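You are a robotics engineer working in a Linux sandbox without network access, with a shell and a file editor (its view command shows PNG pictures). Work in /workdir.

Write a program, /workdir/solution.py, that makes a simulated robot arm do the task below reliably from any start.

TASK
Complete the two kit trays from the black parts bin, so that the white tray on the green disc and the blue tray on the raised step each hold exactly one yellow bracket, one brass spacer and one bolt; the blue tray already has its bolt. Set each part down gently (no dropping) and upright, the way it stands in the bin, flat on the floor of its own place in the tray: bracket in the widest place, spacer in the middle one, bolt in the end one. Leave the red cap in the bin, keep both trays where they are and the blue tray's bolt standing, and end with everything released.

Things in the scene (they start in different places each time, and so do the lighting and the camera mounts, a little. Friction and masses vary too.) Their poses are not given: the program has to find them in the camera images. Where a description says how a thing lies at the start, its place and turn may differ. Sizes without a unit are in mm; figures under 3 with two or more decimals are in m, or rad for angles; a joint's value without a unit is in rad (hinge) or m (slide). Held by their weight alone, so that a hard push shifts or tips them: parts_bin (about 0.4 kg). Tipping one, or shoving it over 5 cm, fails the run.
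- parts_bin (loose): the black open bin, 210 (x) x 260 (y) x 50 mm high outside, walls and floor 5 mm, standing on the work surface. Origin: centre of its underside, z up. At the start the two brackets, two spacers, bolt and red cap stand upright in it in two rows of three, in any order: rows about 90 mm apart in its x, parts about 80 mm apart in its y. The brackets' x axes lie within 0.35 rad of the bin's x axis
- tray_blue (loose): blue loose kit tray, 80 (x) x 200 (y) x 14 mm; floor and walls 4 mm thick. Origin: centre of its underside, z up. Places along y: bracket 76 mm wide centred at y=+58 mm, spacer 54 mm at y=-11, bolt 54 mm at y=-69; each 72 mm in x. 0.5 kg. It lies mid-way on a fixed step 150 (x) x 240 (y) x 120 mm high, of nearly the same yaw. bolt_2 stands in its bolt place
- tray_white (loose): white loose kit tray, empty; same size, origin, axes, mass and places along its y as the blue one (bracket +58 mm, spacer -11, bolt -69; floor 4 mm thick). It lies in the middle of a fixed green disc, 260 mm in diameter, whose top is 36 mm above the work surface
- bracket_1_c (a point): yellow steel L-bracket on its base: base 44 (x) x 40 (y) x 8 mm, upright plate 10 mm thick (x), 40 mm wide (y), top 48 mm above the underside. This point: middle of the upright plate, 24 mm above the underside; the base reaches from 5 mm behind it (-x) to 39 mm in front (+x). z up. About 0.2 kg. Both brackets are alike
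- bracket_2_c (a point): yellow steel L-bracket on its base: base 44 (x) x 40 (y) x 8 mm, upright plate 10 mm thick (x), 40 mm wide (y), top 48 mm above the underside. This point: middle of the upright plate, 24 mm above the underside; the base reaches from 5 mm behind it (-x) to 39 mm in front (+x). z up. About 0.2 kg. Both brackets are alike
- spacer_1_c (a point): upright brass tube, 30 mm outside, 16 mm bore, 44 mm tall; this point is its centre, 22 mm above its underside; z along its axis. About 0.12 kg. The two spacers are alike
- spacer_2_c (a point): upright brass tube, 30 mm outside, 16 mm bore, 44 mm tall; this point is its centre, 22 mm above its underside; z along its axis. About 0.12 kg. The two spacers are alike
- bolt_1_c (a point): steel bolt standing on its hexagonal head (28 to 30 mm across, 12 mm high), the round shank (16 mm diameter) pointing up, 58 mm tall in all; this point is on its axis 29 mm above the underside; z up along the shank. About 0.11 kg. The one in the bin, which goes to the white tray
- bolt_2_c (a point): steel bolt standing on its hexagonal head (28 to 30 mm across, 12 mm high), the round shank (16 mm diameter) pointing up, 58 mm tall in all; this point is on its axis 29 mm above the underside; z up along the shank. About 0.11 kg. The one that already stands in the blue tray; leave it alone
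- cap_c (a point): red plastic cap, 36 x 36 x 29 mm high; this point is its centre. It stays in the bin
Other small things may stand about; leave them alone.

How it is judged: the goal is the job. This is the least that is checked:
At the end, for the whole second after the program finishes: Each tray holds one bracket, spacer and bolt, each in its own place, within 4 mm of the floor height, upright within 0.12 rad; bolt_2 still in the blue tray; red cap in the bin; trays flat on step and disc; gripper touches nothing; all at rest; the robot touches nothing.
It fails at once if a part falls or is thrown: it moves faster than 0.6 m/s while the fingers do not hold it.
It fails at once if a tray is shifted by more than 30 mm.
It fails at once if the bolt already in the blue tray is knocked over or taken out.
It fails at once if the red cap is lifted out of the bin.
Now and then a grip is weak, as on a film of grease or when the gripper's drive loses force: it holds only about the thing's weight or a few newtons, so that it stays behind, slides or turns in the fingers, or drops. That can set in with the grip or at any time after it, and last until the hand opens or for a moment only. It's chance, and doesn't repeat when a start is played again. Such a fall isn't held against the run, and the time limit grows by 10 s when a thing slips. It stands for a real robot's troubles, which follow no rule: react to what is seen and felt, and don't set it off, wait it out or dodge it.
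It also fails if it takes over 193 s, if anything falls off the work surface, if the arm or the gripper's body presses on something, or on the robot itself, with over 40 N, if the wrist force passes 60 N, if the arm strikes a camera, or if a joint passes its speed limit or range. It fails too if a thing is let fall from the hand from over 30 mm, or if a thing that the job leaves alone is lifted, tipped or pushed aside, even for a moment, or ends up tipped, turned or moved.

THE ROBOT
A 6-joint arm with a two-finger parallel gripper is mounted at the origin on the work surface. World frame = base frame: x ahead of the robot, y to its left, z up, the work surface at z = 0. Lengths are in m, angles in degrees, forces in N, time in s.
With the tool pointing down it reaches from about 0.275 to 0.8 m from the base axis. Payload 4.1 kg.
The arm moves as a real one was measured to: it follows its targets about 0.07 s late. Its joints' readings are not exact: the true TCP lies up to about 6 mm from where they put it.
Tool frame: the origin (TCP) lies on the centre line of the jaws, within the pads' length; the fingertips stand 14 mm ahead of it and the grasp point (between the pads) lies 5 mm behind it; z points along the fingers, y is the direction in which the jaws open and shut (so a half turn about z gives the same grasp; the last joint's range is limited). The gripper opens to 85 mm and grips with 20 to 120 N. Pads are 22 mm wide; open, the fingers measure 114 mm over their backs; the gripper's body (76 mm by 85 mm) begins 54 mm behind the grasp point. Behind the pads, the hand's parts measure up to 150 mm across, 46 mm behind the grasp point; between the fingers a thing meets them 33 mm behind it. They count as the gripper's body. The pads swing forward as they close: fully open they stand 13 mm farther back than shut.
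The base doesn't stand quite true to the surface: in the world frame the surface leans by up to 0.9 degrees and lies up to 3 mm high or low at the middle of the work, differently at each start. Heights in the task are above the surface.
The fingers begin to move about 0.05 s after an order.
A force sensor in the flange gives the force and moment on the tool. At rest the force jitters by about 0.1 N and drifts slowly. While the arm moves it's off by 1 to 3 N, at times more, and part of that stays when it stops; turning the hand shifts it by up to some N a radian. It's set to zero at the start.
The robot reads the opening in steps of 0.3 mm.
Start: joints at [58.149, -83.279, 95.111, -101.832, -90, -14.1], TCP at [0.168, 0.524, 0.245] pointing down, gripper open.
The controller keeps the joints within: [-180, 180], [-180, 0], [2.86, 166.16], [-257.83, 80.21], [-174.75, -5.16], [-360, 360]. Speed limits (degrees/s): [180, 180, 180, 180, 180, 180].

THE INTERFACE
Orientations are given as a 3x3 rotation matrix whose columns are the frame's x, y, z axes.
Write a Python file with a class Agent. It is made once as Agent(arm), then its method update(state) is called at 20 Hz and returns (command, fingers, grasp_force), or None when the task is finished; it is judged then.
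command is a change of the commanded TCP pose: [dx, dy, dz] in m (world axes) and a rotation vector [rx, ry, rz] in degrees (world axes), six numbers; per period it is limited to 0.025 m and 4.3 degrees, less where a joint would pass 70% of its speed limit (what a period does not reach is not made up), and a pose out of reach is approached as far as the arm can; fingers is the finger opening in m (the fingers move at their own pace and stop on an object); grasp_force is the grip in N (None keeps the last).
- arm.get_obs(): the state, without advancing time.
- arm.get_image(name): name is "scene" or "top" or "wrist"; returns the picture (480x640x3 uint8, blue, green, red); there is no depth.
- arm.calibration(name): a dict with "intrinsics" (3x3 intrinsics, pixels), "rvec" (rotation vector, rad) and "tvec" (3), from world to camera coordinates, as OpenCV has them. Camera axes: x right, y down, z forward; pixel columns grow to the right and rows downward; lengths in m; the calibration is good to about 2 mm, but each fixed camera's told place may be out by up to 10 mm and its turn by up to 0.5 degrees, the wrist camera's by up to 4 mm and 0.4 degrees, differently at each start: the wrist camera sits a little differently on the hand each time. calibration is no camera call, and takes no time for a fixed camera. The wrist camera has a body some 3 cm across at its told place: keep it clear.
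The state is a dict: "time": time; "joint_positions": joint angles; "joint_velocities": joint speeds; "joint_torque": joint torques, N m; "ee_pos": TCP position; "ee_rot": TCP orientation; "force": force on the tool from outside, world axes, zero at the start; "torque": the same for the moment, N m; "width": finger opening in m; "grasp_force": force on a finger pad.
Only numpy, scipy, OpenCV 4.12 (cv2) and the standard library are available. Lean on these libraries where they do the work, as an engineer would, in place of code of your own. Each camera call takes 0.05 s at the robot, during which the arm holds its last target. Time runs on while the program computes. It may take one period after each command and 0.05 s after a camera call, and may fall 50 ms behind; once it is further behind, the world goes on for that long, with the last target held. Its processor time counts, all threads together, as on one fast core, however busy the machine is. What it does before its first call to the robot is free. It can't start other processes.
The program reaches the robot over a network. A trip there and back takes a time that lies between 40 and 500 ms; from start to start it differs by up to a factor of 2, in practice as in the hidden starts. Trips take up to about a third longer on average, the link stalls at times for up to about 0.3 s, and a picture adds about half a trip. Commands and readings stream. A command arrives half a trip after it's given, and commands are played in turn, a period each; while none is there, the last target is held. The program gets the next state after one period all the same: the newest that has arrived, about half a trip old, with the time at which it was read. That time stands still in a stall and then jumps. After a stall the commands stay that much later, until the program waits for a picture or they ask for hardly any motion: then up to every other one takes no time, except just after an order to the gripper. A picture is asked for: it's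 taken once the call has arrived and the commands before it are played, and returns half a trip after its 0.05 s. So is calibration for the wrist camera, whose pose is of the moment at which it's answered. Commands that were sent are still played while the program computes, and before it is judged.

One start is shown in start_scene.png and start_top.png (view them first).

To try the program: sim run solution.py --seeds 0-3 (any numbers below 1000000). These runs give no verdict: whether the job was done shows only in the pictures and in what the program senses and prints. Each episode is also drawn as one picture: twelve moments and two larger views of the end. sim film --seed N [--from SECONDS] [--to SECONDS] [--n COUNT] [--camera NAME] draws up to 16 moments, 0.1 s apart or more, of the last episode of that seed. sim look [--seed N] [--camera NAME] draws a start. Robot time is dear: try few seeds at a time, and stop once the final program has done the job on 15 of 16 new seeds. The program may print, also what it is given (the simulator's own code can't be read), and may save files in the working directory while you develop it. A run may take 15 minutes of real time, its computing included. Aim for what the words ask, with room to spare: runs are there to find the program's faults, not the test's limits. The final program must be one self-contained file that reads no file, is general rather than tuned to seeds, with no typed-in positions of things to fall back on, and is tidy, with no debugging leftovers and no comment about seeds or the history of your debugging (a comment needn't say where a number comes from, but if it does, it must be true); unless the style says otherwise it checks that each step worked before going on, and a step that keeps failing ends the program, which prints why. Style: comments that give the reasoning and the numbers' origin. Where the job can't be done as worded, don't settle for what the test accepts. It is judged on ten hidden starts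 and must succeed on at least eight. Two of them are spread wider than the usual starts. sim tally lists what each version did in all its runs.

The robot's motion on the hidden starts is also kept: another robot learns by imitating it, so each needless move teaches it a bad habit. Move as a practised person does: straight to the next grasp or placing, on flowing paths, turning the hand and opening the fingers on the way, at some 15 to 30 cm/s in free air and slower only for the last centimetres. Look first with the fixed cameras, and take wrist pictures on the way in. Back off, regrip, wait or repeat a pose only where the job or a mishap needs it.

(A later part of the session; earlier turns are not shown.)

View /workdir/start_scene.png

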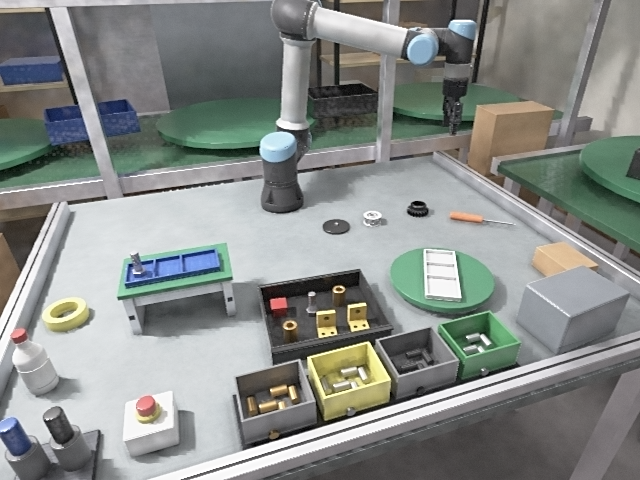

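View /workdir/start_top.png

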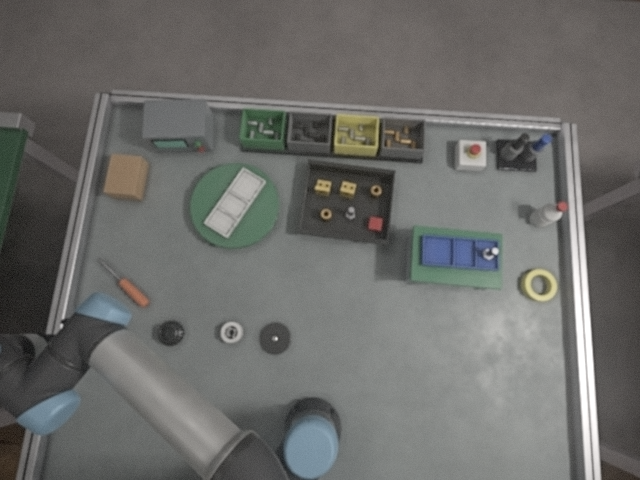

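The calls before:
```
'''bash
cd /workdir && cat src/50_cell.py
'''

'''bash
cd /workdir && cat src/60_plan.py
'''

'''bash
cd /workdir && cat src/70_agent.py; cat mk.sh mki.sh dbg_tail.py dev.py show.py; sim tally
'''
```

```text


# --------------------------------------------------------------------------
# What stands where, and how much room there is around it
# --------------------------------------------------------------------------

@dataclass(eq=False)
class Part:
    kind: str
    pose: Pose
    tray: str = ""          # the tray in which it has been seen standing in its place
    close_up: bool = False  # the pose comes from the wrist camera, not just the top one
    movable: bool = True
    failed: list = field(default_factory=list)      # the grips that did not get hold of it

    @property
    def shape(self):
        return SHAPES[self.kind]

    @property
    def centre(self):
        return self.pose.map(self.shape.middle)

    @property
    def upright(self):
        return self.pose.lean < 0.2


class Relief:
    """Height map of the cell in 2 mm squares, to which solids are added from above."""

    CELL = 2 * MM
    CORNER = np.array([-0.1, -0.8])
    DATUM = -30 * MM        # heights are kept as bytes, in mm above this

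    def __init__(self, level):
        self.heights = np.full((550, 800), round((level - self.DATUM) / MM), np.uint8)

    def add(self, solids, pose):
        for solid in solids:
            points = pose.map(solid)
            cells = np.rint((points[:, :2] - self.CORNER) / self.CELL).astype(np.int32).clip(0, (549, 799))
            low, high = cells.min(axis=0), cells.max(axis=0) + 1
            patch = np.zeros(high - low, np.uint8)
            top = min(255, round((points[:, 2].max() - self.DATUM) / MM))
            cv2.fillConvexPoly(patch, cv2.convexHull(np.ascontiguousarray((cells - low)[:, ::-1])), top)
            window = self.heights[low[0]:high[0], low[1]:high[1]]
            np.maximum(window, patch, out=window)

    def squares(self):
        """The middle of every square, at z = 0."""
        x, y = np.indices(self.heights.shape) * self.CELL + self.CORNER[:, None, None]
        return np.dstack([x, y, np.zeros_like(x)])

    @cached_property
    def widened(self):
        """The finished relief with everything made wider by 0 to 10 squares (in octagons, for circles)."""
        reliefs = [self]
        for i in range(10):
            kernel = cv2.getStructuringElement((cv2.MORPH_CROSS, cv2.MORPH_RECT)[i % 2], (3, 3))
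            reliefs.append(copy(self))
            reliefs[-1].heights = cv2.dilate(reliefs[-2].heights, kernel)
        return reliefs

    def at(self, points):
        cells = np.rint((points[..., :2] - self.CORNER) / self.CELL).astype(int)
        return self.heights[cells[..., 0].clip(0, 549), cells[..., 1].clip(0, 799)] * MM + self.DATUM

    def margins(self, poses, opening):
        """Sideways room in mm (0 to 12, or -1 for none) of the hand at each pose."""
        local, keep_above = hand_points(round(opening / MM))
        points = np.array([pose.map(local) for pose in poses])
        points[..., 2] -= keep_above
        owner, index = np.nonzero(self.widened[6].at(points) > points[..., 2])
        near = points[owner, index]
        margins = np.full(len(poses), 12)
        for cells in range(6, -1, -1):
            hit = self.widened[cells].at(near) > near[:, 2]
            margins[owner[hit]] = max(2 * cells - 2, -1)
            owner, near = owner[hit], near[hit]
        return margins


DISC_SOLID = ring(130, 0) * MM
CONTENTS = ["cap", "bolt", "bracket", "bracket", "spacer", "spacer"]
# The directions in a part that can point up when it lies at rest.  The bracket also lies on its back,
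# on either side, or like a roof on its two free ends; the bolt's head props its shank up by 7 degrees.
LYING = {"bracket": [(1, 0, 0), (0, 1, 0), (0, -1, 0), (-40, 0, -34)],
         "spacer": [(1, 0, 0)],
         "bolt": [(0, 1, -0.13), (1, 0, -0.13)]}
RESTS = {kind: [UP] + [np.array(up) / np.linalg.norm(up) for up in ups] for kind, ups in LYING.items()}


class Cell:
    """The program's belief about the cell, in the frame in which the arm reports its pose."""

    def __init__(self, top):
        self.top = top
        self.trays = find_trays(top)
        self.step = find_step(top, self.trays["blue"])
        self.bin = find_bin(top)
        self.evidence = {}          # for the bin and each tray seen from close: the share of its edges found
        self.lost = []              # (part, where to look first) for parts that are not where they were thought
        self.parts = [Part(kind, pose, movable=kind != "cap")
                      for kind, pose in standing_in_bin(top, self.bin, CONTENTS, [])]
        place = self.place("blue", "bolt")
        standing = top.search(SHAPES["bolt"], resting("bolt", place.pos, place.pos[2]), 12 * MM, stride=1)[0][1]
        self.parts.append(Part("bolt", standing, tray="blue", movable=False))

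    def missing(self):
        kinds = CONTENTS + ["bolt"]
        for part in self.parts:
            kinds.remove(part.kind)
        return kinds

    def lose(self, part, where):
        self.parts.remove(part)
        part.tray = ""
        self.lost.append((part, where))

    def place(self, tray, kind):
        """Middle of the floor of a place."""
        return self.trays[tray] * Pose((0, PLACES[kind][0] * MM, TRAY_FLOOR))

    def open_places(self):
        filled = {(part.tray, part.kind) for part in self.parts}
        return [key for key in product(self.trays, PLACES) if key not in filled]

    def in_bin(self, point):
        return bool((np.abs(self.bin.inverse().map(point)[:2]) < (0.105, 0.13)).all())

    def stands_in_place(self, part, tray):
        """Upright (0.08 of the 0.12 rad allowed), on the floor and wholly between the walls."""
        corners = self.place(tray, part.kind).inverse().map(part.pose.map(np.vstack(part.shape.solids)))
        room = np.array([36, PLACES[part.kind][1] / 2]) * MM + 1.5 * MM
        return (part.pose.lean < 0.08 and abs(corners[:, 2].min()) < 4 * MM
                and bool((np.abs(corners[:, :2]) < room).all()))

    def credit(self, part):
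        """Count the part as done if it stands in a place that was open."""
        for tray, kind in self.open_places():
            if kind == part.kind and self.stands_in_place(part, tray):
                part.tray = tray

    def table_level(self, point):
        """The surface leans a little: its height is taken from the nearest stations."""
        feet = np.array([self.bin.pos] + [pose.pos - UP * TRAY_HEIGHT[name] for name, pose in self.trays.items()])
        return np.average(feet[:, 2], weights=1 / (np.linalg.norm((feet - point)[:, :2], axis=1) + 0.01) ** 2)

    def floors(self, near):
        """Relief of the level surfaces on which a part can lie."""
        relief = Relief(self.table_level(near))
        relief.add(BIN.solids[:1], self.bin)
        relief.add([DISC_SOLID], self.trays["white"])
        relief.add(STEP.solids, self.step)
        for tray in self.trays.values():
            relief.add(TRAY.solids[:1], tray)
        return relief

    def relief(self, leave_out=None):
        relief = self.floors(leave_out.centre if leave_out else self.bin.pos)
        relief.add(BIN.solids, self.bin)
        for tray in self.trays.values():
            relief.add(TRAY.solids, tray)
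        for part in self.parts:
            if part is not leave_out:
                relief.add(part.shape.solids, part.pose)
        return relief

    @cached_property
    def strangers(self):
        """Relief of everything else that the first top picture showed, taken as 80 mm high."""
        mask = clutter_in(self.top)
        for solids, pose in ((BIN.solids, self.bin), ([DISC_SOLID], self.trays["white"]), (STEP.solids, self.step)):
            mask &= ~self.top.silhouette(solids, pose, grow=10)
        relief = Relief(Relief.DATUM)
        pixels = self.top.project(relief.squares() + UP * 20 * MM).astype(np.float32)
        relief.heights[cv2.remap(mask, pixels, None, cv2.INTER_NEAREST) > 0] = round((80 * MM - Relief.DATUM) / MM)
        return relief

    @cached_property
    def spare_spot(self):
        """The most open piece of table in easy reach, for turning a fallen part over."""
        floors = self.floors(self.bin.pos)
        squares = floors.squares()
        bare = (floors.heights == floors.heights.min()) & (self.strangers.heights == 0)
        room = cv2.distanceTransform(bare.astype(np.uint8), cv2.DIST_L2, 5)
        radius = np.linalg.norm(squares, axis=2)
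        # A tilted hand puts the wrist 0.2 m to one side, which must still be in reach.
        room *= (radius > 0.48) & (radius < 0.58) & (squares[..., 0] > 0.15)
        spot = squares.reshape(-1, 3)[room.argmax()]
        return spot + UP * self.table_level(spot)

    def overhang(self, poses):
        """How far the hand's low parts reach out of the area spanned by bin, disc and step.

        The cell's other things (bottle, boxes) stand around that area, their heights unknown but under 0.2 m.
        """
        corners = np.vstack([self.bin.map(BIN.solids[0]), self.trays["white"].map(DISC_SOLID),
                             self.step.map(STEP.solids[0])])
        sides = ConvexHull(corners[:, :2]).equations
        points = np.array([pose.map(hand_points(46)[0][::12]) for pose in poses])
        outside = (points[..., :2] @ sides[:, :2].T + sides[:, 2]).max(axis=2)
        return np.where(points[..., 2] < 0.2, outside, 0).max(axis=1).clip(0)

    def occluders(self, part):
        """Things that may hide some of the part."""
        others = [(other.shape, other.pose) for other in self.parts
                  if other is not part and np.linalg.norm(other.centre - part.centre) < 0.09]
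        return others + ([(BIN, self.bin)] if self.in_bin(part.centre) else [])

    def shift_tray(self, name, offset):
        """Move a tray with what stands in it, and its step."""
        self.trays[name] = self.trays[name].shifted(offset)
        for part in self.parts:
            if part.tray == name:
                part.pose = part.pose.shifted(offset)
        if name == "blue":
            self.step = self.step.shifted(offset)

    def study_tray(self, view, name):
        """Refit a tray to a wrist picture.  Returns whether it was recognised."""
        old = self.trays[name]
        others = [(part.shape, part.pose) for part in self.parts if part.tray == name]
        shown = view.share_shown(TRAY, old)
        pose, support = view.refine(TRAY, view.search(TRAY, [old], 5 * MM)[0][1], sliding(3 * MM, 0.3 * MM, 0.01), others)
        # Height and direction are kept from the picture that showed the tray best.
        if 0.75 * shown > self.evidence.get(name, 0.0) or support < 0.5:
            # From the top camera a tray is known to about 20 mm, and to 12 mm in height as the table leans.
            slack = sliding(3 * MM, 4 * MM, 0.03)
            guesses = [Pose(old.pos + UP * z * MM, turn(UP * yaw) @ old.rot)
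                       for z, yaw in product((-10, -5, 0, 5, 10), (-0.03, 0, 0.03))]
            fits = [view.refine(TRAY, guess, slack, others) for _, guess in view.search(TRAY, guesses, 25 * MM)[:4]]

            def merit(fit):
                return fit[1] * green_contrast(view, fit[0])

            # A wall's foot is easily taken for its top, which puts the tray too near or too far.
            best = max(fits, key=merit)[0]
            ray = (best.pos - view.camera.pos) / (best.pos - view.camera.pos)[2]
            fits += [view.refine(TRAY, best.shifted(ray * z * MM), slack, others) for z in (-15, -10, -5, 5, 10, 15)]
            pose, support = max(fits, key=merit)
            if name == "white" and not others:
                # From close the dividers settle which way round it lies; the blue one's bolt is unmistakable.
                flipped, better = view.refine(TRAY, pose * flat(0, 0, 0, np.pi), slack)
                pose, support = (flipped, better) if better > support + 0.04 else (pose, support)
            if support >= 0.5:
                self.evidence[name] = support * shown
        if support < 0.5:
            return False
        self.shift_tray(name, pose.pos - old.pos)
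        self.trays[name] = pose
        return True

    def study_part(self, view, part, tilt=0.0):
        """Refit a part to a wrist picture, letting it tip by about `tilt`.  Returns whether it was recognised."""
        guesses = [part.pose] if part.close_up else resting(part.kind, part.centre, part.pose.pos[2])
        found = view.search(part.shape, guesses, (7 if part.close_up else 14) * MM)
        pose, support = view.best_fit(part.shape, [guess for _, guess in found[:2]],
                                      (3 * MM, 3 * MM, 1.5 * MM, tilt, tilt, 0.15), self.occluders(part))
        # In sample pictures a part scored over 0.45, and a spot beside it under 0.35.
        if support < 0.35 or view.match(part.shape, pose) < 0.4:
            return False
        part.pose, part.close_up = pose, True
        return True

    def register(self, view):
        """Take out the top camera's error, most of which is common to the cell, by the first wrist picture.

        The parts serve for this: the bin's many parallel edges are too easily confused.
        """
        offsets = []
        for part in self.parts:
            if not part.tray and part.kind != "bolt" and view.share_shown(part.shape, part.pose) > 0.6:
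                guess = view.search(part.shape, [part.pose], 30 * MM, 3)[0][1]
                pose, support = view.refine(part.shape, guess, sliding(5 * MM, 10 * MM, 0.2))
                if support > 0.55:
                    offsets.append(pose.map(part.shape.middle) - part.centre)
        offset = np.median(offsets, axis=0) if offsets else np.zeros(3)
        self.bin = self.bin.shifted(offset)
        for name in self.trays:
            self.shift_tray(name, offset)
        for part in self.parts:
            if not part.tray:
                part.pose = part.pose.shifted(offset)
        self.evidence["bin"] = 0.0

    def study_bin(self, view, wanted):
        """Refit the bin and the parts not yet seen from close; then look for any that are missing."""
        if "bin" not in self.evidence:
            self.register(view)
        shown = view.share_shown(BIN, self.bin)
        # The bin's pose is kept from the picture in which most of its edges were found.
        if 0.65 * shown > self.evidence["bin"]:
            guesses = [self.bin * flat(0, 0, 0, yaw) for yaw in (-0.04, -0.02, 0, 0.02, 0.04)]
            slack = sliding(3 * MM, 2 * MM, 0.03)
            pose, support = view.refine(BIN, view.search(BIN, guesses, 20 * MM)[0][1], slack)
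            # A poor fit has usually slipped by the width of a wall or of the lip.
            for slips in (np.outer((0, -13, -6, 6, 13), (MM, 0, 0)), np.outer((0, -10, -5, 5, 10), (0, MM, 0))):
                if support < 0.72:
                    pose, support = view.best_fit(BIN, [pose * Pose(slip) for slip in slips], slack)
            if support > 0.45 and support * shown > self.evidence["bin"]:
                self.bin, self.evidence["bin"] = pose, support * shown
        else:
            # The arm's own error changes by a millimetre or two as it turns; walls and part must share it.
            pose, support = view.refine(BIN, self.bin, sliding(1 * MM, 0, 0.003), reaches=(3, 2))
            self.bin = pose if support > 0.5 else self.bin
        for part in [part for part in self.parts if not part.tray and not part.close_up]:
            if (part is wanted or view.share_shown(part.shape, part.pose) > 0.8) and not self.study_part(view, part):
                self.parts.remove(part)
        for kind, pose in standing_in_bin(view, self.bin, self.missing(), self.parts) if self.missing() else []:
            part = Part(kind, pose, close_up=True, movable=kind != "cap")
            if self.study_part(view, part):
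                self.parts.append(part)

    def check_placed(self, view):
        """Whatever was placed earlier and is in full view must still be standing there."""
        for part in [part for part in self.parts if part.tray in self.evidence]:
            if view.share_shown(part.shape, part.pose) > 0.9 and not self.study_part(view, part) and part.movable:
                self.lose(part, part.centre)

    def find_loose(self, view, kind, near):
        """Search a wrist picture, outward from `near`, for a part at rest in any attitude.  Returns it or None."""
        shape, floors = SHAPES[kind], self.floors(near)
        for part in self.parts:
            view = view.without(view.silhouette(part.shape.solids, part.pose, grow=3))
        tiles = sorted(product(range(-5, 6), repeat=2), key=lambda tile: np.hypot(*tile))
        fits = []
        for tile in tiles:
            middle = near + np.r_[tile, 0] * 50 * MM
            heights = floors.at(middle + ring(25 * MM, 0, 8))
            for level in {heights.min(), heights.max()} if np.ptp(heights) > 8 * MM else {np.median(heights)}:
                centre = np.r_[middle[:2], level + 15 * MM]
                if self.worth_searching(view, kind, centre):
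                    guesses = view.search(shape, resting(kind, centre, level, RESTS[kind]), 30 * MM, 3)
                    fits += [self.settle(view, kind, guess) for score, guess in guesses[:4] if score > 0.15]
            # A clear match ends the search; a doubtful one has to be the best in the picture.
            if fits and max(fit[0] for fit in fits) > 0.42:
                break
        # Where the first top picture showed some other thing, only a clear match counts.
        fits = [(score, pose) for score, pose in fits if score > 0.42 or self.strangers.at(pose.map(shape.middle)) < 0]
        score, pose = max(fits, key=lambda fit: fit[0], default=(0.0, None))
        return Part(kind, pose, close_up=True) if score > 0.25 else None

    @staticmethod
    def worth_searching(view, kind, centre):
        """Whether the picture shows the place, and anything of the part's colour there."""
        pixels = view.project(centre + np.vstack([ring(radius * MM, 0, 12) for radius in (8, 16, 24, 32)]))
        pixels = np.rint(pixels[view.shows(pixels)]).astype(int)
        return len(pixels) > 20 and (kind == "bolt" or view.colour("warm")[pixels[:, 1], pixels[:, 0]].any())

    @staticmethod
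    def settle(view, kind, guess):
        """Refine a guess at a loose part, lying flat or propped up on something.  Returns (score, pose)."""
        shape = SHAPES[kind]
        pose, support = view.refine(shape, guess, sliding(4 * MM, 3 * MM, 0.2), reaches=(7, 5, 3, 2))
        propped, better = view.refine(shape, pose, (4 * MM, 4 * MM, 5 * MM, 0.25, 0.25, 0.2), reaches=(8, 6, 4, 3, 2))
        if better > support + 0.12:
            pose, support = propped, better
        body = view.silhouette(shape.solids, pose) & ~view.covered
        warm = cv2.countNonZero(body & view.colour("warm")) / max(cv2.countNonZero(body), 1)
        coloured = 1 - warm if kind == "bolt" else min(1.0, warm / 0.8)
        return support * coloured * view.match(shape, pose), pose

    def newcomers(self, top, kind):
        """Part-sized things in a top picture that the first one did not show and no known part explains."""
        changed = cv2.inRange(np.abs(cv2.blur(top.tone - self.top.tone, (3, 3))).max(axis=2), 0.9, 99)
        changed = cv2.morphologyEx(changed, cv2.MORPH_CLOSE, np.ones((5, 5), np.uint8))
        if kind != "bolt":
            changed &= top.colour("warm")
        spots = [centre for centre, _, _ in top.blobs(changed, 30 * MM, 2e-4, 4e-3)]
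        known = top.on_level(top.project([part.centre for part in self.parts]), 30 * MM)
        return [spot for spot in spots if 0.28 < np.hypot(spot[0], spot[1]) < 0.8 and spot[0] > 0
                and np.linalg.norm(known - spot, axis=1).min() > 35 * MM and not self.in_bin(spot)]
```

```text


# --------------------------------------------------------------------------
# Choosing a grasp and a way to set the part down
# --------------------------------------------------------------------------

X_AXIS, Y_AXIS = np.eye(3)[:2]
# Room in mm between each open pad and the part, and its price; the wrist camera places a part to about 2 mm.
JAW_ROOMS = ((8, 0.0), (4.5, 2.5), (2.5, 7.0))
MAX_TILT = np.radians(58)       # of the hand; beyond it the body and the wrist come down to the table
SPARE_COST = 12.0               # of a detour by the spare spot
SPACER_FLIP = Pose((0, 0, 44 * MM), DOWN)   # the tube stands as well on either end
BLOCKED = 1000.0                # the cost of what cannot be done; a quarter turn of the hand costs 1


@dataclass(eq=False)
class Grip:
    """A way to hold a part, in its own frame and in mm."""
    jaws: np.ndarray    # the direction in which the jaws shut; None for across a round part
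    width: float
    point: tuple        # where the fingertips go on a standing part; what the pads close on of a lying one
    cost: float = 0.0


# In the best grips the fingertips stay 7 mm above the tray's walls and 9 mm above the bolt's head.  Close to a
# wall of the bin only their thin ends fit in, or only one end of the plate can be reached.
STANDING_GRIPS = {
    # Flat pads on the plate's faces square the bracket up; its narrow sides are the second choice.
    "bracket": [Grip(X_AXIS, 10, (0, 0, 17)), Grip(Y_AXIS, 40, (2, 0, 17), 2.5),
                Grip(X_AXIS, 10, (0, -11, 17), 3), Grip(X_AXIS, 10, (0, 11, 17), 3), Grip(Y_AXIS, 40, (8, 0, 17), 4),
                Grip(X_AXIS, 10, (0, 0, 37), 6), Grip(Y_AXIS, 40, (3, 0, 36), 9)],
    "spacer": [Grip(None, 30, (0, 0, 17)), Grip(None, 30, (0, 0, 35), 8)],
    "bolt": [Grip(None, 16, (0, 0, 21)), Grip(None, 16, (0, 0, 44), 6)],
}
# The first of each suit standing the part up; the dearer ones get it out of a tight spot.
LYING_GRIPS = {
    "bracket": [Grip(X_AXIS, 10, (0, 0, 31)), Grip(Y_AXIS, 40, (7, 0, 26), 0.5), Grip(Y_AXIS, 40, (22, 0, 4), 1),
                Grip(UP, 8, (26, 0, 4), 2)],
    "spacer": [Grip(None, 30, (0, 0, 29)), Grip(None, 30, (0, 0, 20), 1), Grip(UP, 44, (0, 0, 22), 2)],
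    "bolt": [Grip(None, 16, (0, 0, 34)), Grip(None, 16, (0, 0, 26), 1), Grip(None, 16, (0, 0, 45), 2),
             Grip(None, 28, (0, 0, 6), 3), Grip(UP, 58, (0, 0, 29), 4)],
}


@dataclass
class Move:
    """One pick and place."""
    part: Part
    grip: Grip
    hold: Pose          # the hand in the frame of the part...
    stance: Pose        # ...or of one of its look-alike poses
    opening: float
    cost: float
    tray: str = ""      # empty for the spare spot
    put: Pose = None    # the hand as it sets the part down

    @property
    def pick(self):
        return self.stance * self.hold

    @property
    def width(self):
        return self.grip.width * MM


def hand_at(tip, jaws, approach, width):
    """Hand pose that has its fingertips, shut to `width` mm, at `tip` (mm)."""
    return Pose((np.asarray(tip) - approach * fingertip(width)) * MM, np.c_[np.cross(jaws, approach), jaws, approach])


def hand_tilt(pose):
    return np.pi - pose.lean


def spins(count):
    return [flat(0, 0, 0, 2 * np.pi * i / count) for i in range(count)]


def turns_between(first, second):
    """Matrix of the angles between two lists of poses."""
    traces = np.einsum("aij,bij->ab", np.array([pose.rot for pose in first]), np.array([pose.rot for pose in second]))
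    return np.arccos(((traces - 1) / 2).clip(-1, 1))


def standing_holds(part, hand):
    """(grip, hand in the part's frame, look-alike pose of the part, cost) from straight above."""
    for grip in STANDING_GRIPS[part.kind]:
        if grip.jaws is None:
            # The first of the 24 ways round is the one that needs no turn of the hand.
            facing = part.pose * flat(0, 0, 0, hand.yaw + np.pi - part.pose.yaw)
            hold = hand_at(grip.point, Y_AXIS, -UP, grip.width)
            yield from ((grip, hold, facing * spin, 0.0) for spin in spins(24))
        else:
            yield from ((grip, hand_at(grip.point, side * grip.jaws, -UP, grip.width), part.pose, 0.0) for side in (1, -1))


def lying_holds(part):
    """The same for a lying part: the jaws are level, and a hand tilted about their axis can tip it up."""
    stances = [part.pose] + ([part.pose * SPACER_FLIP] if part.kind == "spacer" else [])
    for stance, grip in product(stances, LYING_GRIPS[part.kind]):
        up = stance.rot[2]
        jaws = np.cross(UP, up) if grip.jaws is None else grip.jaws
        jaws = jaws / (np.linalg.norm(jaws) + 1e-9)
        if abs(jaws @ up) > 0.45:
            continue
        down = -(up - (up @ jaws) * jaws) / np.linalg.norm(np.cross(up, jaws))
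        height = grip.point @ up - (np.vstack(part.shape.solids) @ up).min() / MM
        for angle in np.radians([0, -18, 18, -35, 35, -45, 45, -54, 54]):
            approach = turn(jaws * angle) @ down
            # The 22 mm pads' lower corner goes up to 14 mm below the point, but stays 3 mm above the
            # floor, or else 12 mm, above a tray's walls.
            for depth, cost in ((min(14, height - 3), 0.0), (height - 12, 3.0)):
                if 2 < depth <= 14:
                    tip = grip.point + approach * (depth - 11 * abs(np.sin(angle))) / np.cos(angle)
                    for side in (1, -1) if depth > 9 * abs(np.sin(angle)) else ():
                        yield grip, hand_at(tip, side * jaws, approach, grip.width), stance, cost


def arm_cost(cell, relief, pose):
    """Price of the wrist's position under a tilted hand: out of reach, or its 120 mm housings low over things."""
    if hand_tilt(pose) < 0.15:
        return 0.0
    if hand_tilt(pose) > MAX_TILT:
        return BLOCKED
    joints = wrist_joints(pose)
    housings = (joints[:, None] + np.r_[ring(75 * MM, -40 * MM, 12), ring(40 * MM, -75 * MM, 8)]).reshape(-1, 3)
    if not 0.26 < np.linalg.norm(joints[-1] - UP * 0.1625) < 0.78 or (relief.at(housings) > housings[:, 2]).any():
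        return BLOCKED
    low = housings[housings[:, 2] < 0.2]
    return 3 * hand_tilt(pose) ** 2 + (3.0 if (cell.strangers.at(low) > 0).any() else 0.0)


def pose_costs(cell, relief, poses, opening, on_table=False):
    """Price of having the hand at each pose: tight spots, and nearness to things of unknown height."""
    costs = np.array([arm_cost(cell, relief, pose) for pose in poses])
    free = [pose for pose, cost in zip(poses, costs) if cost < BLOCKED]
    if free:
        extra = np.interp(relief.margins(free, opening), [-1, 0, 2, 4, 6, 8, 12], [BLOCKED, 20, 8, 3, 1.2, 0.5, 0])
        if on_table:
            extra += np.interp(cell.strangers.margins(free, opening), [-1, 12], [8, 0])
        else:
            extra += (cell.overhang(free) - 10 * MM).clip(0) / (15 * MM)
        costs[costs < BLOCKED] += extra
    return costs


def in_places(cell, part):
    """(tray, poses of the part, cost) for each open place: in the middle, a bracket square to the walls."""
    centred = [spin * Pose(-part.shape.middle * (1, 1, 0)) for spin in spins(4 if part.kind == "bracket" else 24)]
    return [(tray, [cell.place(tray, kind) * pose for pose in centred], 0.0)
            for tray, kind in cell.open_places() if kind == part.kind]


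def at_spare_spot(cell, part, hold, may_lie):
    """The same for the spare spot: standing if the hold allows, else lying with room for a better grasp."""
    ups = [(UP, SPARE_COST)]
    if may_lie and part.kind == "bracket":
        # Not as a roof, from which the hand cannot tilt far enough to turn it over.
        ups += [(up, SPARE_COST + 8) for up in RESTS["bracket"][1:] if up[2] > -0.5]
    elif may_lie and abs(hold.rot[2, 2]) < 0.99:
        side = -hold.rot[:2, 2] / np.linalg.norm(hold.rot[:2, 2])
        slope = RESTS[part.kind][1][2]
        ups.append((np.r_[side * np.sqrt(1 - slope ** 2), slope], SPARE_COST + 8))
    spot = cell.spare_spot
    found = []
    for up, cost in ups:
        if up is UP:
            poses = [Pose(spot) * spin for spin in spins(24)]
        else:
            # It should lie across the arm's direction, so that the tilted hand's wrist stays in easy reach.
            poses = [pose for pose in resting(part.kind, spot, spot[2], [up])
                     if abs(pose.rot[:2, 2] @ spot[:2]) < 0.35 * np.linalg.norm(spot[:2])]
        if -hold.rot[:, 2] @ up > np.cos(MAX_TILT):
            found.append(("", poses, cost))
    return found


def turn_costs(hand, wrist_angle, pick, puts):
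    """Price of turning the hand from the pick to each put."""
    # The last joint turns against the hand's yaw; keep it well inside its +-360 degrees.
    final = wrist_angle - wrap(pick.yaw - hand.yaw) - wrap(np.array([pose.yaw for pose in puts]) - pick.yaw)
    return turns_between([pick], puts)[0] / (np.pi / 2) + 4 * (np.abs(final) - np.radians(200)).clip(0)


def picks_of(part, hand):
    """Every way to take the part, with the price of the grip alone."""
    for grip, hold, stance, cost in standing_holds(part, hand) if part.upright else lying_holds(part):
        # The top camera can mistake which way a bracket faces, so round parts go first.
        doubt = 3.0 if part.kind == "bracket" and not part.close_up else 0.0
        for room, price in JAW_ROOMS:
            yield Move(part, grip, hold, stance, (grip.width + 2 * room) * MM,
                       grip.cost + cost + price + doubt + 10 * part.failed.count(grip))


def priced(cell, reliefs, moves, hand):
    """Add the price of the pick itself to each of the moves, and sort them."""
    batches = {}
    for move in moves:
        batches.setdefault((move.part, move.opening), []).append(move)
    for (part, opening), batch in batches.items():
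        on_table = not cell.in_bin(part.centre) and part.centre[2] < cell.table_level(part.centre) + 35 * MM
        picks = [move.pick for move in batch]
        # Beside a lying part the fingertips are meant to come close to the floor, and feel for it.
        raised = [pose.shifted(UP * (0 if part.upright else 2 * MM)) for pose in picks]
        costs = pose_costs(cell, reliefs[part], raised, opening, on_table) + turns_between([hand], picks)[0] / (np.pi / 2)
        if "bin" not in cell.evidence:
            # On the first way in, the camera should have the whole bin before it, clear of the fingers.
            aims = np.array([pose.map((35 * MM, 0, 0)) for pose in picks])
            costs += np.linalg.norm((aims - cell.bin.pos)[:, :2], axis=1) / (30 * MM)
        for move, cost in zip(batch, costs):
            move.cost += cost
    return sorted(moves, key=lambda move: move.cost)


def put_costs(cell, relief, tray, puts, opening):
    # At the spare spot the fingertips may be as low as they were at the pick.
    return pose_costs(cell, relief, [pose.shifted(UP * (0 if tray else 8 * MM)) for pose in puts], opening, not tray)


def first_view_costs(cell, tray, puts):
    """On the first visit to a tray, the fingers and the part should not hide most of it from the camera."""
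    if not tray or tray in cell.evidence:
        return 0.0
    ahead = np.array([pose.inverse().map(cell.trays[tray].pos)[0] for pose in puts])
    return (5 * MM - ahead).clip(0) / (15 * MM)


def plan(cell, parts, hand, wrist_angle):
    """The cheapest Move of one of the parts, or None.  The spare spot is the dear way out."""
    reliefs = {part: cell.relief(leave_out=part) for part in parts}
    moves = [move for part in parts for move in picks_of(part, hand)]
    plain, others = ([move for move in moves if (move.cost == 0) == free] for free in (True, False))
    known = {}

    def destinations(move, spare):
        """(tray, hand poses, their costs); the same for all moves with this hold."""
        key = (spare, id(move.hold), move.opening)
        if key not in known:
            if spare:
                # Lying down again only helps if the part is not there already.
                may_lie = np.linalg.norm((move.part.centre - cell.spare_spot)[:2]) > 50 * MM
                goals = at_spare_spot(cell, move.part, move.hold, may_lie)
            else:
                goals = in_places(cell, move.part) if -move.hold.rot[2, 2] > np.cos(MAX_TILT) else []
            options = [(tray, [pose * move.hold for pose in poses], cost) for tray, poses, cost in goals]
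            known[key] = [(tray, puts, cost + put_costs(cell, reliefs[move.part], tray, puts, move.opening)
                           + first_view_costs(cell, tray, puts)) for tray, puts, cost in options]
        return known[key]

    best, limit = None, BLOCKED
    # The plain grips come first: what they achieve usually rules the others out unexamined.
    for batch in (plain, others):
        batch = priced(cell, reliefs, [move for move in batch if move.cost < limit], hand)
        for spare, move in product((False, True), batch):
            if move.cost + SPARE_COST * spare < limit and not (spare and move.part.upright):
                for tray, puts, costs in destinations(move, spare):
                    costs = move.cost + costs + turn_costs(hand, wrist_angle, move.pick, puts)
                    if costs.min() < limit:
                        limit = costs.min()
                        best = replace(move, cost=limit, tray=tray, put=puts[costs.argmin()])
    return best


def plan_put(cell, move, in_hand, hand, wrist_angle):
    """The move again, for how the part really sits in the hand and where the tray really is."""
    part, hold = move.part, in_hand.inverse()
    relief = cell.relief(leave_out=part)
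    best, limit = None, BLOCKED
    for spare in (False, True):
        if limit < SPARE_COST:
            break
        for tray, goals, cost in at_spare_spot(cell, part, hold, True) if spare else in_places(cell, part):
            puts = [goal * hold for goal in goals]
            if part.kind != "bracket":
                # A round part may face any way, so it can also go down without a turn of the hand.
                i = turns_between([hand], puts)[0].argmin()
                pivot = Pose(goals[i].map(part.shape.middle))
                puts.append(pivot * flat(0, 0, 0, hand.yaw - puts[i].yaw) * pivot.inverse() * puts[i])
            # Changing course now, so near the end, is dearer than it would have been on the way.
            costs = cost + put_costs(cell, relief, tray, puts, move.opening) + 4 * turn_costs(hand, wrist_angle, hand, puts)
            costs += 10 * (tray != move.tray)
            if costs.min() < limit:
                limit, best = costs.min(), replace(move, tray=tray, put=puts[costs.argmin()])
    if best is None:
        raise Failure(f"there is no room to set the {part.kind} down")
    return best


def route(relief, start, goal, carried):
    """Corners of a path that leaves and arrives vertically and arches over everything between.

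    `carried` holds further points, in the tool frame, that must stay clear.
    """
    share = np.linspace(0, 1, 25)
    track = start.pos + np.outer(share, goal.pos - start.pos)
    # A straight line between the cell's sides would pass too near the base: bow it outward.
    radius = np.linalg.norm(track[:, :2], axis=1)
    bow = 4 * share * (1 - share)
    short = (min(0.38, radius[0], radius[-1]) - radius[1:-1]) / bow[1:-1]
    track[:, :2] *= (1 + max(short.max(), 0) * bow / radius)[:, None]
    local = np.vstack([hand_points(46)[0][::3], carried])
    orientation = turning(start.rot, goal.rot)
    offsets = np.vstack([local @ orientation(part).T for part in (0, 0.25, 0.5, 0.75, 1)])
    for end in (start, goal):
        if hand_tilt(end) > 0.15:
            offsets = np.vstack([offsets, *(joint - end.pos + ring(60 * MM, -60 * MM, 8) for joint in wrist_joints(end))])
    # 20 mm of room beside and below: rounding the corners takes up to 12 mm of it.
    needed = (relief.widened[10].at(track[:, None] + offsets) - offsets[:, 2]).max(axis=1) + 20 * MM
    distance = np.linalg.norm((goal.pos - start.pos)[:2])
    needed[0] = max(needed[0], start.pos[2])
    needed[-1] = max(needed[-1], goal.pos[2] + min(25 * MM, 0.2 * distance))
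    # The upper hull of the needed heights has no dips; a slight arch eases its corners.
    hull = ConvexHull(np.r_[np.c_[share, needed], [(0, -1), (1, -1)]]).vertices
    hull = np.sort(hull[hull < len(share)])
    arch = needed[0] + share * (needed[-1] - needed[0]) + min(30 * MM, 0.1 * distance) * bow
    track[:, 2] = np.maximum(np.interp(share, share[hull], needed[hull]), arch)
    return [start.pos, *track, goal.pos]
```

```text


# --------------------------------------------------------------------------
# The job
# --------------------------------------------------------------------------

# The gripper's least force is ten times a part's weight, and lets a part that lands early
# slide in the pads instead of loading the wrist.
GRIP_FORCE = 20.0
HOVER = 80 * MM         # height above a grasp or a placing from which the wrist picture is taken
OVERVIEW = 155 * MM     # height of the hand above a floor from which it sees a whole bin
# A contact builds about 14 N per mm ordered, and is reported some 0.15 s late.  Hence the speeds in m/s
# for the last millimetres before a floor (about 15 N) and for the centimetre before that (about 40 N).
CREEP, WARY = 0.008, 0.016
LAG = 0.14
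TOUCH = 3.0             # N that count as contact; creeping, the force is steady to about 1 N
BUMP = 9.0              # N that count as a collision; in motion the force is off by 3 N or more
MAX_TRIES = 14          # moves started, for the five that the job needs


class Agent:
    """The job is one generator; each `yield` hands a command to the robot and waits a period."""

    def __init__(self, arm):
        self.arm = arm
        self.state = self.cell = self.mount = self.intrinsics = None
        self.hand = None            # the commanded pose: the sum of the changes sent
        self.opening = 85 * MM
        self.script = self.work()
        # Computing is free before the first call to the robot.
        for grip, (room, _) in product(sum([*STANDING_GRIPS.values(), *LYING_GRIPS.values()], []), JAW_ROOMS):
            hand_points(round(grip.width + 2 * room))

    def update(self, state):
        self.state = state
        try:
            return next(self.script, None)
        except Failure as failure:
            self.report(f"stopping: {failure}")
            return None

    def report(self, text):
        print(f"{self.state['time']:6.1f} s  {text}")

    # ---- senses ----

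    @property
    def measured(self):
        return Pose(self.state["ee_pos"], self.state["ee_rot"])

    @property
    def wrist_angle(self):
        return np.radians(self.state["joint_positions"][5])

    def camera(self, name):
        told = self.arm.calibration(name)
        rot = turn(told["rvec"]).T
        return np.asarray(told["intrinsics"]), Pose(-rot @ np.ravel(told["tvec"]), rot)

    def top_view(self):
        return View(self.arm.get_image("top"), *self.camera("top"))

    def calibrate(self):
        self.intrinsics, camera = self.camera("wrist")
        told = self.hand.inverse() * camera
        self.mount = true_mount(View(self.arm.get_image("wrist"), self.intrinsics, told), told, self.state["width"])

    def look(self):
        """Wrist picture with the hand masked out.  The arm has played every command by then."""
        image = self.arm.get_image("wrist")
        self.state = self.arm.get_obs()
        # What the controller could not reach is not made up, so go on from where the arm is.
        if np.linalg.norm(self.measured.pos - self.hand.pos) > 3 * MM or turns_between([self.measured], [self.hand]) > 0.03:
            self.hand = self.measured
        view = View(image, self.intrinsics, self.measured * self.mount)
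        view.covered = view.silhouette(hand_solids(self.state["width"]), self.measured)
        return view

    def holding(self, move):
        """Without the part the fingers close further; each part is at least 10 mm thick."""
        return self.state["width"] > move.width - 4 * MM

    def bump_alarm(self):
        before = np.array(self.state["force"])
        return lambda: np.linalg.norm(self.state["force"] - before) > BUMP

    # ---- motions ----

    def command(self, pose):
        change = np.r_[pose.pos - self.hand.pos, np.degrees(rotvec_of(pose.rot @ self.hand.rot.T))]
        self.hand = pose
        return change, self.opening, GRIP_FORCE

    def follow(self, poses, alarm=None):
        """Play the poses.  Returns False at once if the alarm goes off."""
        for pose in poses:
            if alarm and alarm():
                return False
            yield self.command(pose)
        return True

    def travel(self, goal, held=None, in_hand=None, opening=None, alarm=None):
        """Arch over to the goal, setting the fingers to `opening` once they are clear."""
        # Allow for a held part sliding 15 mm in the fingers unnoticed.
        carried = in_hand.map(np.vstack(held.shape.solids)) + UP * 15 * MM if held else np.empty((0, 3))
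        corners = route(self.cell.relief(leave_out=held), self.hand, goal, carried)
        rise = corners[1][2] - corners[0][2]
        poses = timed(rounded(corners, 22 * MM), self.hand.rot, goal.rot, still=(rise, 10 * MM), slow=(4 * MM, 0))
        for i, pose in enumerate(poses):
            if alarm and alarm():
                # Brake along the path over three periods.
                track = np.array([self.hand.pos] + [ahead.pos for ahead in poses[i:i + 2]])
                for ahead in (0.7, 1.15, 1.35):
                    yield self.command(Pose([np.interp(ahead, range(len(track)), axis) for axis in track.T], self.hand.rot))
                return False
            if opening and (pose.pos[2] > corners[1][2] - 20 * MM or pose is poses[-1]):
                self.opening = opening
            yield self.command(pose)
        return True

    def lined_up(self, goal):
        """Whether the hand is over the goal, near enough to correct the rest on the way down."""
        offset = self.hand.pos - goal.pos
        return np.hypot(offset[0], offset[1]) < 0.25 * offset[2] and turns_between([self.hand], [goal]) < 0.35

    def descend(self, goal, end_speed=0.0, alarm=None):
        """Down to the goal: corrections first, then a straight run in.  Returns False on an alarm."""
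        drop = (self.hand.pos - goal.pos)[2]
        points = rounded([self.hand.pos, goal.pos + UP * 0.7 * drop, goal.pos], 8 * MM)
        poses = timed(points, self.hand.rot, goal.rot, still=(0, 0.6 * drop), slow=(0, 15 * MM), end_speed=end_speed)
        return (yield from self.follow(poses, alarm))

    def rise(self, height):
        """Straight up to `height` above where the arm last reported itself."""
        top = np.r_[self.hand.pos[:2], self.measured.pos[2] + height]
        yield from self.follow(timed(evenly(np.array([self.hand.pos, top])), self.hand.rot, self.hand.rot))

    def feel_down(self, expected, beyond, alarm=None):
        """Creep down until something pushes back, to at most `beyond` below the expected height of the hand.

        Returns whether it touched.
        """
        free = [self.state["force"][2]]
        deadline = self.state["time"] + 15
        while self.state["force"][2] - np.median(free[-6:]) < TOUCH:
            free.append(self.state["force"][2])
            height, lead = self.hand.pos[2] - expected, self.measured.pos[2] - self.hand.pos[2]
            if (height <= -beyond and lead < 0.3 * MM) or self.state["time"] > deadline or (alarm and alarm()):
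                return False
            speed = WARY if height > 2 * MM else CREEP
            # Readings come late, and stand still in a stall: never order much beyond them.
            step = speed * PERIOD if lead < speed * LAG and height > -beyond else 0.0
            yield self.command(self.hand.shifted(-UP * step))
        return True

    def ease_off(self, height):
        """Take back what was ordered beyond a contact, and `height` more."""
        yield self.command(Pose(np.r_[self.hand.pos[:2], self.measured.pos[2] + height], self.hand.rot))

    def wait_until(self, done, limit):
        start = self.state["time"]
        while not done() and self.state["time"] < start + limit:
            yield self.command(self.hand)

    def release(self, opening):
        self.opening = opening
        halfway = (self.state["width"] + opening) / 2
        yield from self.wait_until(lambda: self.state["width"] > halfway, 2.0)
        if self.state["width"] <= halfway:
            raise Failure("the fingers do not open")

    def vantage(self, spot, height):
        """The hand pointing down from `height` above the floor at the spot, and clear of all around."""
        floor = self.cell.floors(spot).at(spot)
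        around = self.cell.relief().at(spot + np.r_[ring(30 * MM, 0), ring(60 * MM, 0)]).max()
        spot = spot * np.clip(np.hypot(spot[0], spot[1]), 0.32, 0.76) / np.hypot(spot[0], spot[1])
        heading = tilt_and_heading(self.hand.rot)[1]
        return Pose(np.r_[spot[:2], max(floor + height, around + 45 * MM)], turn(UP * heading) @ DOWN)

    # ---- steps ----

    def approach(self, move):
        """Go to the move's part and look at it.  Returns the move planned afresh, or None."""
        part, cell = move.part, self.cell
        if part.upright:
            # The first picture of the bin is taken from higher up, to show all of the parts.
            hover = move.pick.shifted(UP * (HOVER if "bin" in cell.evidence else OVERVIEW - 30 * MM))
        else:
            hover = self.vantage(part.centre, HOVER + 25 * MM)
        yield from self.travel(hover, opening=move.opening)
        view = self.look()
        known = part.close_up
        if cell.in_bin(part.centre):
            cell.study_bin(view, part)
        if known and not cell.study_part(view, part, tilt=0.0 if part.upright else 0.05):
            cell.lose(part, part.centre)
        if part not in cell.parts:
            self.report(f"no {part.kind} where one was expected")
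            return None
        return plan(cell, [part], self.hand, self.wrist_angle)

    def reach_in(self, move):
        """Lower the open fingers around the part.  Returns whether they got there."""
        part, pick = move.part, move.pick
        if not self.lined_up(pick):
            yield from self.travel(pick.shifted(UP * 60 * MM), opening=move.opening)
        self.opening = move.opening
        # Where a fingertip might meet the bin's rim, a neighbour or the floor, the last stretch is felt.
        felt = 0.0 if part.upright else 8 * MM
        relief = self.cell.relief(leave_out=part)
        if relief.margins([pick], move.opening)[0] < 4 or move.opening - move.width < 8 * MM:
            tips = pick.map(np.vstack(hand_solids(move.opening)[0:6:3]))
            felt = max(felt, max(relief.widened[3].at(tips).max(), part.centre[2] + 24 * MM) - tips[:, 2].min() + 3 * MM)
        if not (yield from self.descend(pick.shifted(UP * felt), WARY if felt else 0.0, self.bump_alarm())):
            return False
        # A lying part is low, so the fingertips go on to find the floor; they advance 2 mm as they close.
        if felt and (yield from self.feel_down(pick.pos[2], 0.0 if part.upright else 5 * MM)):
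            yield from self.ease_off((0.5 if part.upright else 3) * MM)
            if part.upright:
                top = part.pose.map(np.vstack(part.shape.solids))[:, 2].max()
                return self.hand.pos[2] - fingertip(move.grip.width) * MM < top - 7 * MM
            return self.hand.pos[2] < pick.pos[2] + 6 * MM
        return True

    def grasp(self, move):
        """Take hold of the part.  Returns the move with the hold as it came about, or None."""
        part = move.part
        if (yield from self.reach_in(move)):
            self.opening = 0.0
            yield from self.wait_until(lambda: self.state["grasp_force"] > 0.6 * GRIP_FORCE or not self.holding(move), 1.5)
            if abs(self.state["width"] - move.width) < 4 * MM:
                if part.kind == "spacer":
                    part.pose = move.stance     # the end that is to be its top
                return replace(move, stance=part.pose, hold=part.pose.inverse() * self.hand)
            self.report(f"the fingers closed to {self.state['width'] / MM:.0f} mm, not on the {part.kind}")
            yield from self.release(max(move.opening, self.state["width"] + 8 * MM))
        else:
            self.report(f"the hand met something on the way to the {part.kind}")
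            yield from self.rise(20 * MM)
        part.failed.append(move.grip)
        self.cell.lose(part, part.centre)
        return None

    def deliver(self, move):
        """Carry the part over and set it down."""
        part, cell = move.part, self.cell
        in_hand = as_grasped = move.hold.inverse()

        def slipped():
            return not self.holding(move)

        for _ in range(4):
            if not (yield from self.travel(move.put.shifted(UP * HOVER), part, in_hand, alarm=slipped)):
                break
            view = self.look()
            if slipped():
                break
            seen = find_in_hand(view, self.measured, self.state["width"], part.kind, in_hand)
            if seen:
                in_hand = self.reseated(part, in_hand, seen)
            if move.tray:
                view = view.without(view.silhouette(part.shape.solids, self.measured * in_hand, grow=6))
                if not cell.study_tray(view, move.tray) and move.tray not in cell.evidence:
                    raise Failure(f"the {move.tray} tray is not where the top camera showed it")
            move = plan_put(cell, move, in_hand, self.hand, self.wrist_angle)
            if not self.lined_up(move.put):
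                continue
            # The part may yet slide a little; if the picture did not show it, it may have slid a lot.
            margin = (12 if seen else 28) * MM
            bumped = self.bump_alarm()
            if (yield from self.descend(move.put.shifted(UP * margin), WARY, lambda: slipped() or bumped())):
                # The floor may be lower than it looked, or the part may ride up unfelt in a weak grip,
                # until the fingertips themselves touch.
                slid = max(0.0, ((move.put * as_grasped).pos - (move.put * in_hand).pos)[2])
                touched = yield from self.feel_down(move.put.pos[2], slid + 11 * MM, slipped)
                if slipped():
                    break
                yield from self.let_go(move, in_hand, touched)
                return
            if slipped():
                break
            self.report(f"the {part.kind} landed early")
            yield from self.rise(10 * MM)
        else:
            raise Failure(f"the {part.kind} cannot be set down")
        self.report(f"the {part.kind} slipped out of the fingers")
        cell.lose(part, self.measured.pos)

    def reseated(self, part, expected, seen):
        """The part's pose in the hand as seen, but for turns under 3 degrees, which come right as it lands."""
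        middle = part.shape.middle
        shift, angle = np.linalg.norm(seen.map(middle) - expected.map(middle)), turns_between([seen], [expected])[0, 0]
        if shift > 4 * MM or angle > 0.05:
            self.report(f"the {part.kind} has slid {shift / MM:.0f} mm and turned {np.degrees(angle):.0f} degrees")
        return seen if angle > 0.05 else expected.shifted(seen.map(middle) - expected.map(middle))

    def let_go(self, move, in_hand, touched):
        """Open the fingers and see how the part stands."""
        part, cell = move.part, self.cell
        part.pose = move.put * in_hand
        if touched:
            # A late touch may be the fingertips', which would drag the part along as they open.
            yield from self.ease_off((1.5 if self.measured.pos[2] < move.put.pos[2] - 5 * MM else 0.2) * MM)
        yield from self.release(move.opening)
        if cell.study_part(self.look(), part, tilt=0.05):
            cell.credit(part)
            if part.tray or not move.tray:
                self.report(f"{part.kind} set down " + (f"in the {part.tray} tray" if part.tray else "for a new grasp"))
                return
        self.report(f"the {part.kind} was not seen standing in its place")
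        cell.lose(part, part.centre)

    def locate(self, lost, where):
        """Find a lost part: below where it went missing, at what is new in the top picture, then all around."""
        cell, kind = self.cell, lost.kind
        fallbacks = [cell.bin.pos, *(where + ring(0.16, 0, 4)), *(tray.pos for tray in cell.trays.values())]
        if np.linalg.norm((where - cell.bin.pos)[:2]) > 0.3:
            fallbacks.append(fallbacks.pop(0))
        visited, spot = [], where
        while spot is not None and len(visited) < 10:
            # Mostly it is right below, and the hand need not rise for a wider view.
            height = OVERVIEW if visited else np.clip(self.hand.pos[2] - cell.floors(spot).at(spot), HOVER + 30 * MM, OVERVIEW)
            yield from self.travel(self.vantage(spot, height), opening=(STANDING_GRIPS[kind][0].width + 16) * MM)
            view = self.look()
            for name, tray in cell.trays.items():
                if view.share_shown(TRAY, tray) > 0.6:
                    cell.study_tray(view, name)
            cell.check_placed(view)
            stayed = lost.close_up and view.share_shown(lost.shape, lost.pose) > 0.8 and cell.study_part(view, lost, 0.05)
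            part = lost if stayed else cell.find_loose(view, kind, spot)
            if part:
                cell.parts.append(part)
                cell.credit(part)
                self.report(f"found the {kind} " + ("standing" if part.upright else "lying"))
                return
            visited.append(spot)
            spots = sorted(cell.newcomers(self.top_view(), kind), key=lambda new: np.linalg.norm(new - where))[:3]
            spot = next((new for new in spots + fallbacks
                         if np.linalg.norm((np.array(visited) - new)[:, :2], axis=1).min() > 50 * MM), None)
        raise Failure(f"the {kind} cannot be found")

    def work(self):
        self.hand = self.measured
        cell = self.cell = Cell(self.top_view())
        self.calibrate()
        for _ in range(MAX_TRIES):
            while cell.lost:
                part, where = cell.lost.pop()
                if part.kind in cell.missing():
                    yield from self.locate(part, where)
            if not cell.open_places():
                yield from self.rise(HOVER)
                cell.check_placed(self.look())
                if not cell.lost:
                    self.report("both trays are complete")
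                    return
                continue
            waiting = [part for part in cell.parts if part.movable and not part.tray]
            if not waiting:
                cell.lost.append((Part(cell.open_places()[0][1], cell.bin), cell.bin.pos))
                continue
            # A part that has got out of the bin or fallen over is dealt with while the hand is there.
            strays = [part for part in waiting if not (part.upright and cell.in_bin(part.centre))]
            move = strays and plan(cell, strays, self.hand, self.wrist_angle)
            move = move or plan(cell, waiting, self.hand, self.wrist_angle)
            if not move:
                raise Failure("the hand finds no way to take the " + " or the ".join(part.kind for part in waiting))
            # After a mishap the hand may be over a part that it has just seen.
            if not (move.part.close_up and self.lined_up(move.pick) and self.hand.pos[2] > move.pick.pos[2] + 50 * MM):
                move = yield from self.approach(move)
            move = move and (yield from self.grasp(move))
            if move:
                yield from self.deliver(move)
        raise Failure(f"the trays are still not complete after {MAX_TRIES} tries")
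cat src/*.py > solution.py; cat solution.py dbg_tail.py > dbg.py
sh mk.sh; (cat dbg.py; echo "KINDS=$1; NDROP=$2; FRAC=$3"; cat inj_tail.py) > inj.py


import pickle as _p, time as _t, traceback as _tb, os as _os, sys as _sys
_Agent = Agent
LIMIT = 120
class Agent(_Agent):
    def __init__(s, arm):
        super().__init__(arm); s._f=open('data/log_%d.pkl'%_os.getpid(),'wb',buffering=0); print('log',_os.getpid())
    def update(s, st):
        t=_t.process_time()
        try: r=super().update(st)
        except Exception: print(_tb.format_exc()); r=None
        s._f.write(_p.dumps(('log',(st,s.hand.pos,s.hand.rot,s.opening,_t.process_time()-t))))
        if r is None: s._snap('end',None)
        return None if st['time']>LIMIT else r
    def _snap(s,n,v):
        c=s.cell
        d=dict(name=n,who=_sys._getframe(2).f_code.co_name,state=s.state,
           parts=[(p.kind,p.pose.pos,p.pose.rot,p.tray) for p in c.parts] if c else [],trays={k:(p.pos,p.rot) for k,p in c.trays.items()} if c else {},bin=(c.bin.pos,c.bin.rot) if c else None)
        if v: d.update(image=v.image,K=v.intrinsics,cam=(v.camera.pos,v.camera.rot),covered=np.packbits(v.covered>0))
        s._f.write(_p.dumps(('pic',d)))
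        return v
    def look(s): return s._snap('wrist',super().look())
    def top_view(s): return s._snap('top',super().top_view())
    def let_go(s,move,in_hand,touched):
        s.report(f"   touch {touched} {(s.measured.pos[2]-move.put.pos[2])*1000:.1f} mm, tilt {np.degrees(hand_tilt(move.put)):.0f}")
        yield from super().let_go(move,in_hand,touched)
import pickle,glob,time,cv2,numpy as np
cv2.setNumThreads(1)
np.set_printoptions(precision=4,suppress=True,linewidth=160)
exec(''.join(open(f).read() for f in sorted(glob.glob('src/*.py'))))
def load(s): return pickle.load(open(f'data/s{s}.pkl','rb'))
def cam(c):
    R=cv2.Rodrigues(c['rvec'])[0]; return Pose(-R.T@c['tvec'],R.T)
def view(d,n): return View(d[n],d[n+'_cal']['intrinsics'],cam(d[n+'_cal']))
def draw(v,items,k=2,gamma=1):
    im=cv2.resize((255*(v.image/255.)**gamma).astype(np.uint8),None,fx=k,fy=k,interpolation=cv2.INTER_CUBIC)
    for sh,p in items:
        px=v.edges(sh,p)[1]
        for q,ok in zip(px,v.shows(px)): cv2.circle(im,tuple(np.rint((q+.5)*k-.5).astype(int).clip(-9999,9999).tolist()),1,(255,0,255) if ok else (0,255,255),-1)
    return im
def grid(ims,n,f='pics/m0.png'):
    ims=list(ims)
    while len(ims)%n: ims.append(np.zeros_like(ims[0]))
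    cv2.imwrite(f,np.vstack([np.hstack(ims[i:i+n]) for i in range(0,len(ims),n)]))
def run(n): return pickle.load(open(sorted(glob.glob(f'data/run_*{n}*.pkl'))[-1],'rb'))
def pv(p): return View(p['image'],p['K'],Pose(*p['cam']),p['covered'])
def run(n):
    g=glob.glob(f'data/run_*{n}*.pkl')
    if g: return pickle.load(open(g[0],'rb'))
    d=dict(log=[],pics=[]);f=open(f'data/log_{n}.pkl','rb')
    while True:
        try:k,x=pickle.load(f)
        except Exception:break
        if k=='pic' and 'image' in x: x['covered']=np.unpackbits(x['covered']).reshape(480,640)*255
        d['log' if k=='log' else 'pics'].append(x)
    return d
import sys
from dev import *
d=run(sys.argv[1]);P=d['pics'];idx=[int(x) for x in sys.argv[2:]] or [i for i in range(len(P)) if "image" in P[i]]
ims=[]
for i in idx:
    p=P[i];v=pv(p);q=P[min(i+1,len(P)-1)]
    it=[(SHAPES[k],Pose(a,b)) for k,a,b,t in q['parts']]+[(TRAY,Pose(*x)) for x in q['trays'].values()]+([(BIN,Pose(*q['bin']))] if q['bin'] else [])
    im=draw(v,[x for x in it if v.share_shown(*x)>0.05],1);cv2.putText(im,f"{i} {p['who']} {p['state']['time']:.1f}",(5,20),0,.7,(0,0,255),2);ims.append(im if len(idx)<10 else cv2.resize(im,None,fx=.6,fy=.6,interpolation=cv2.INTER_AREA))
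grid(ims,min(len(ims),3) if len(idx)<10 else 5)
version 1, probe0.py: 2 runs, on seeds 0-1; peak wrist force 0 N, highest fall 0 mm, largest shift of a thing to be left alone 0 mm
version 2, probe0.py: 22 runs, on seeds 2-23; peak wrist force 0 N, highest fall 0 mm, largest shift of a thing to be left alone 0 mm
version 3, probe1.py: 5 runs, on seeds 0,3,10,13,15; peak wrist force 4 N, highest fall 0 mm, largest shift of a thing to be left alone 0 mm
version 4, probe2.py: 3 runs, on seeds 2,4,23; peak wrist force 3 N, highest fall 0 mm, largest shift of a thing to be left alone 0 mm
version 5, dbg.py: 2 runs, on seeds 0,2; peak wrist force 35 N, highest fall 0 mm, largest shift of a thing to be left alone 2 mm
version 6, dbg.py: 4 runs, on seeds 5,12-13,18; peak wrist force 41 N, highest fall 0 mm, largest shift of a thing to be left alone 0 mm
version 7, inj.py: 3 runs, on seeds 3,7,12; peak wrist force 62 N, highest fall 119 mm, largest shift of a thing to be left alone 1 mm
version 8, dbg.py: 2 runs, on seeds 3,12; peak wrist force 12 N, highest fall 3 mm, largest shift of a thing to be left alone 0 mm
version 9, dbg.py: 6 runs, on seeds 100-105; peak wrist force 17 N, highest fall 0 mm, largest shift of a thing to be left alone 0 mm
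version 10, inj.py: 4 runs, on seeds 3,7,12,20; peak wrist force 60 N, highest fall 130 mm, largest shift of a thing to be left alone 2 mm
The program as it stands hasn't run.
```

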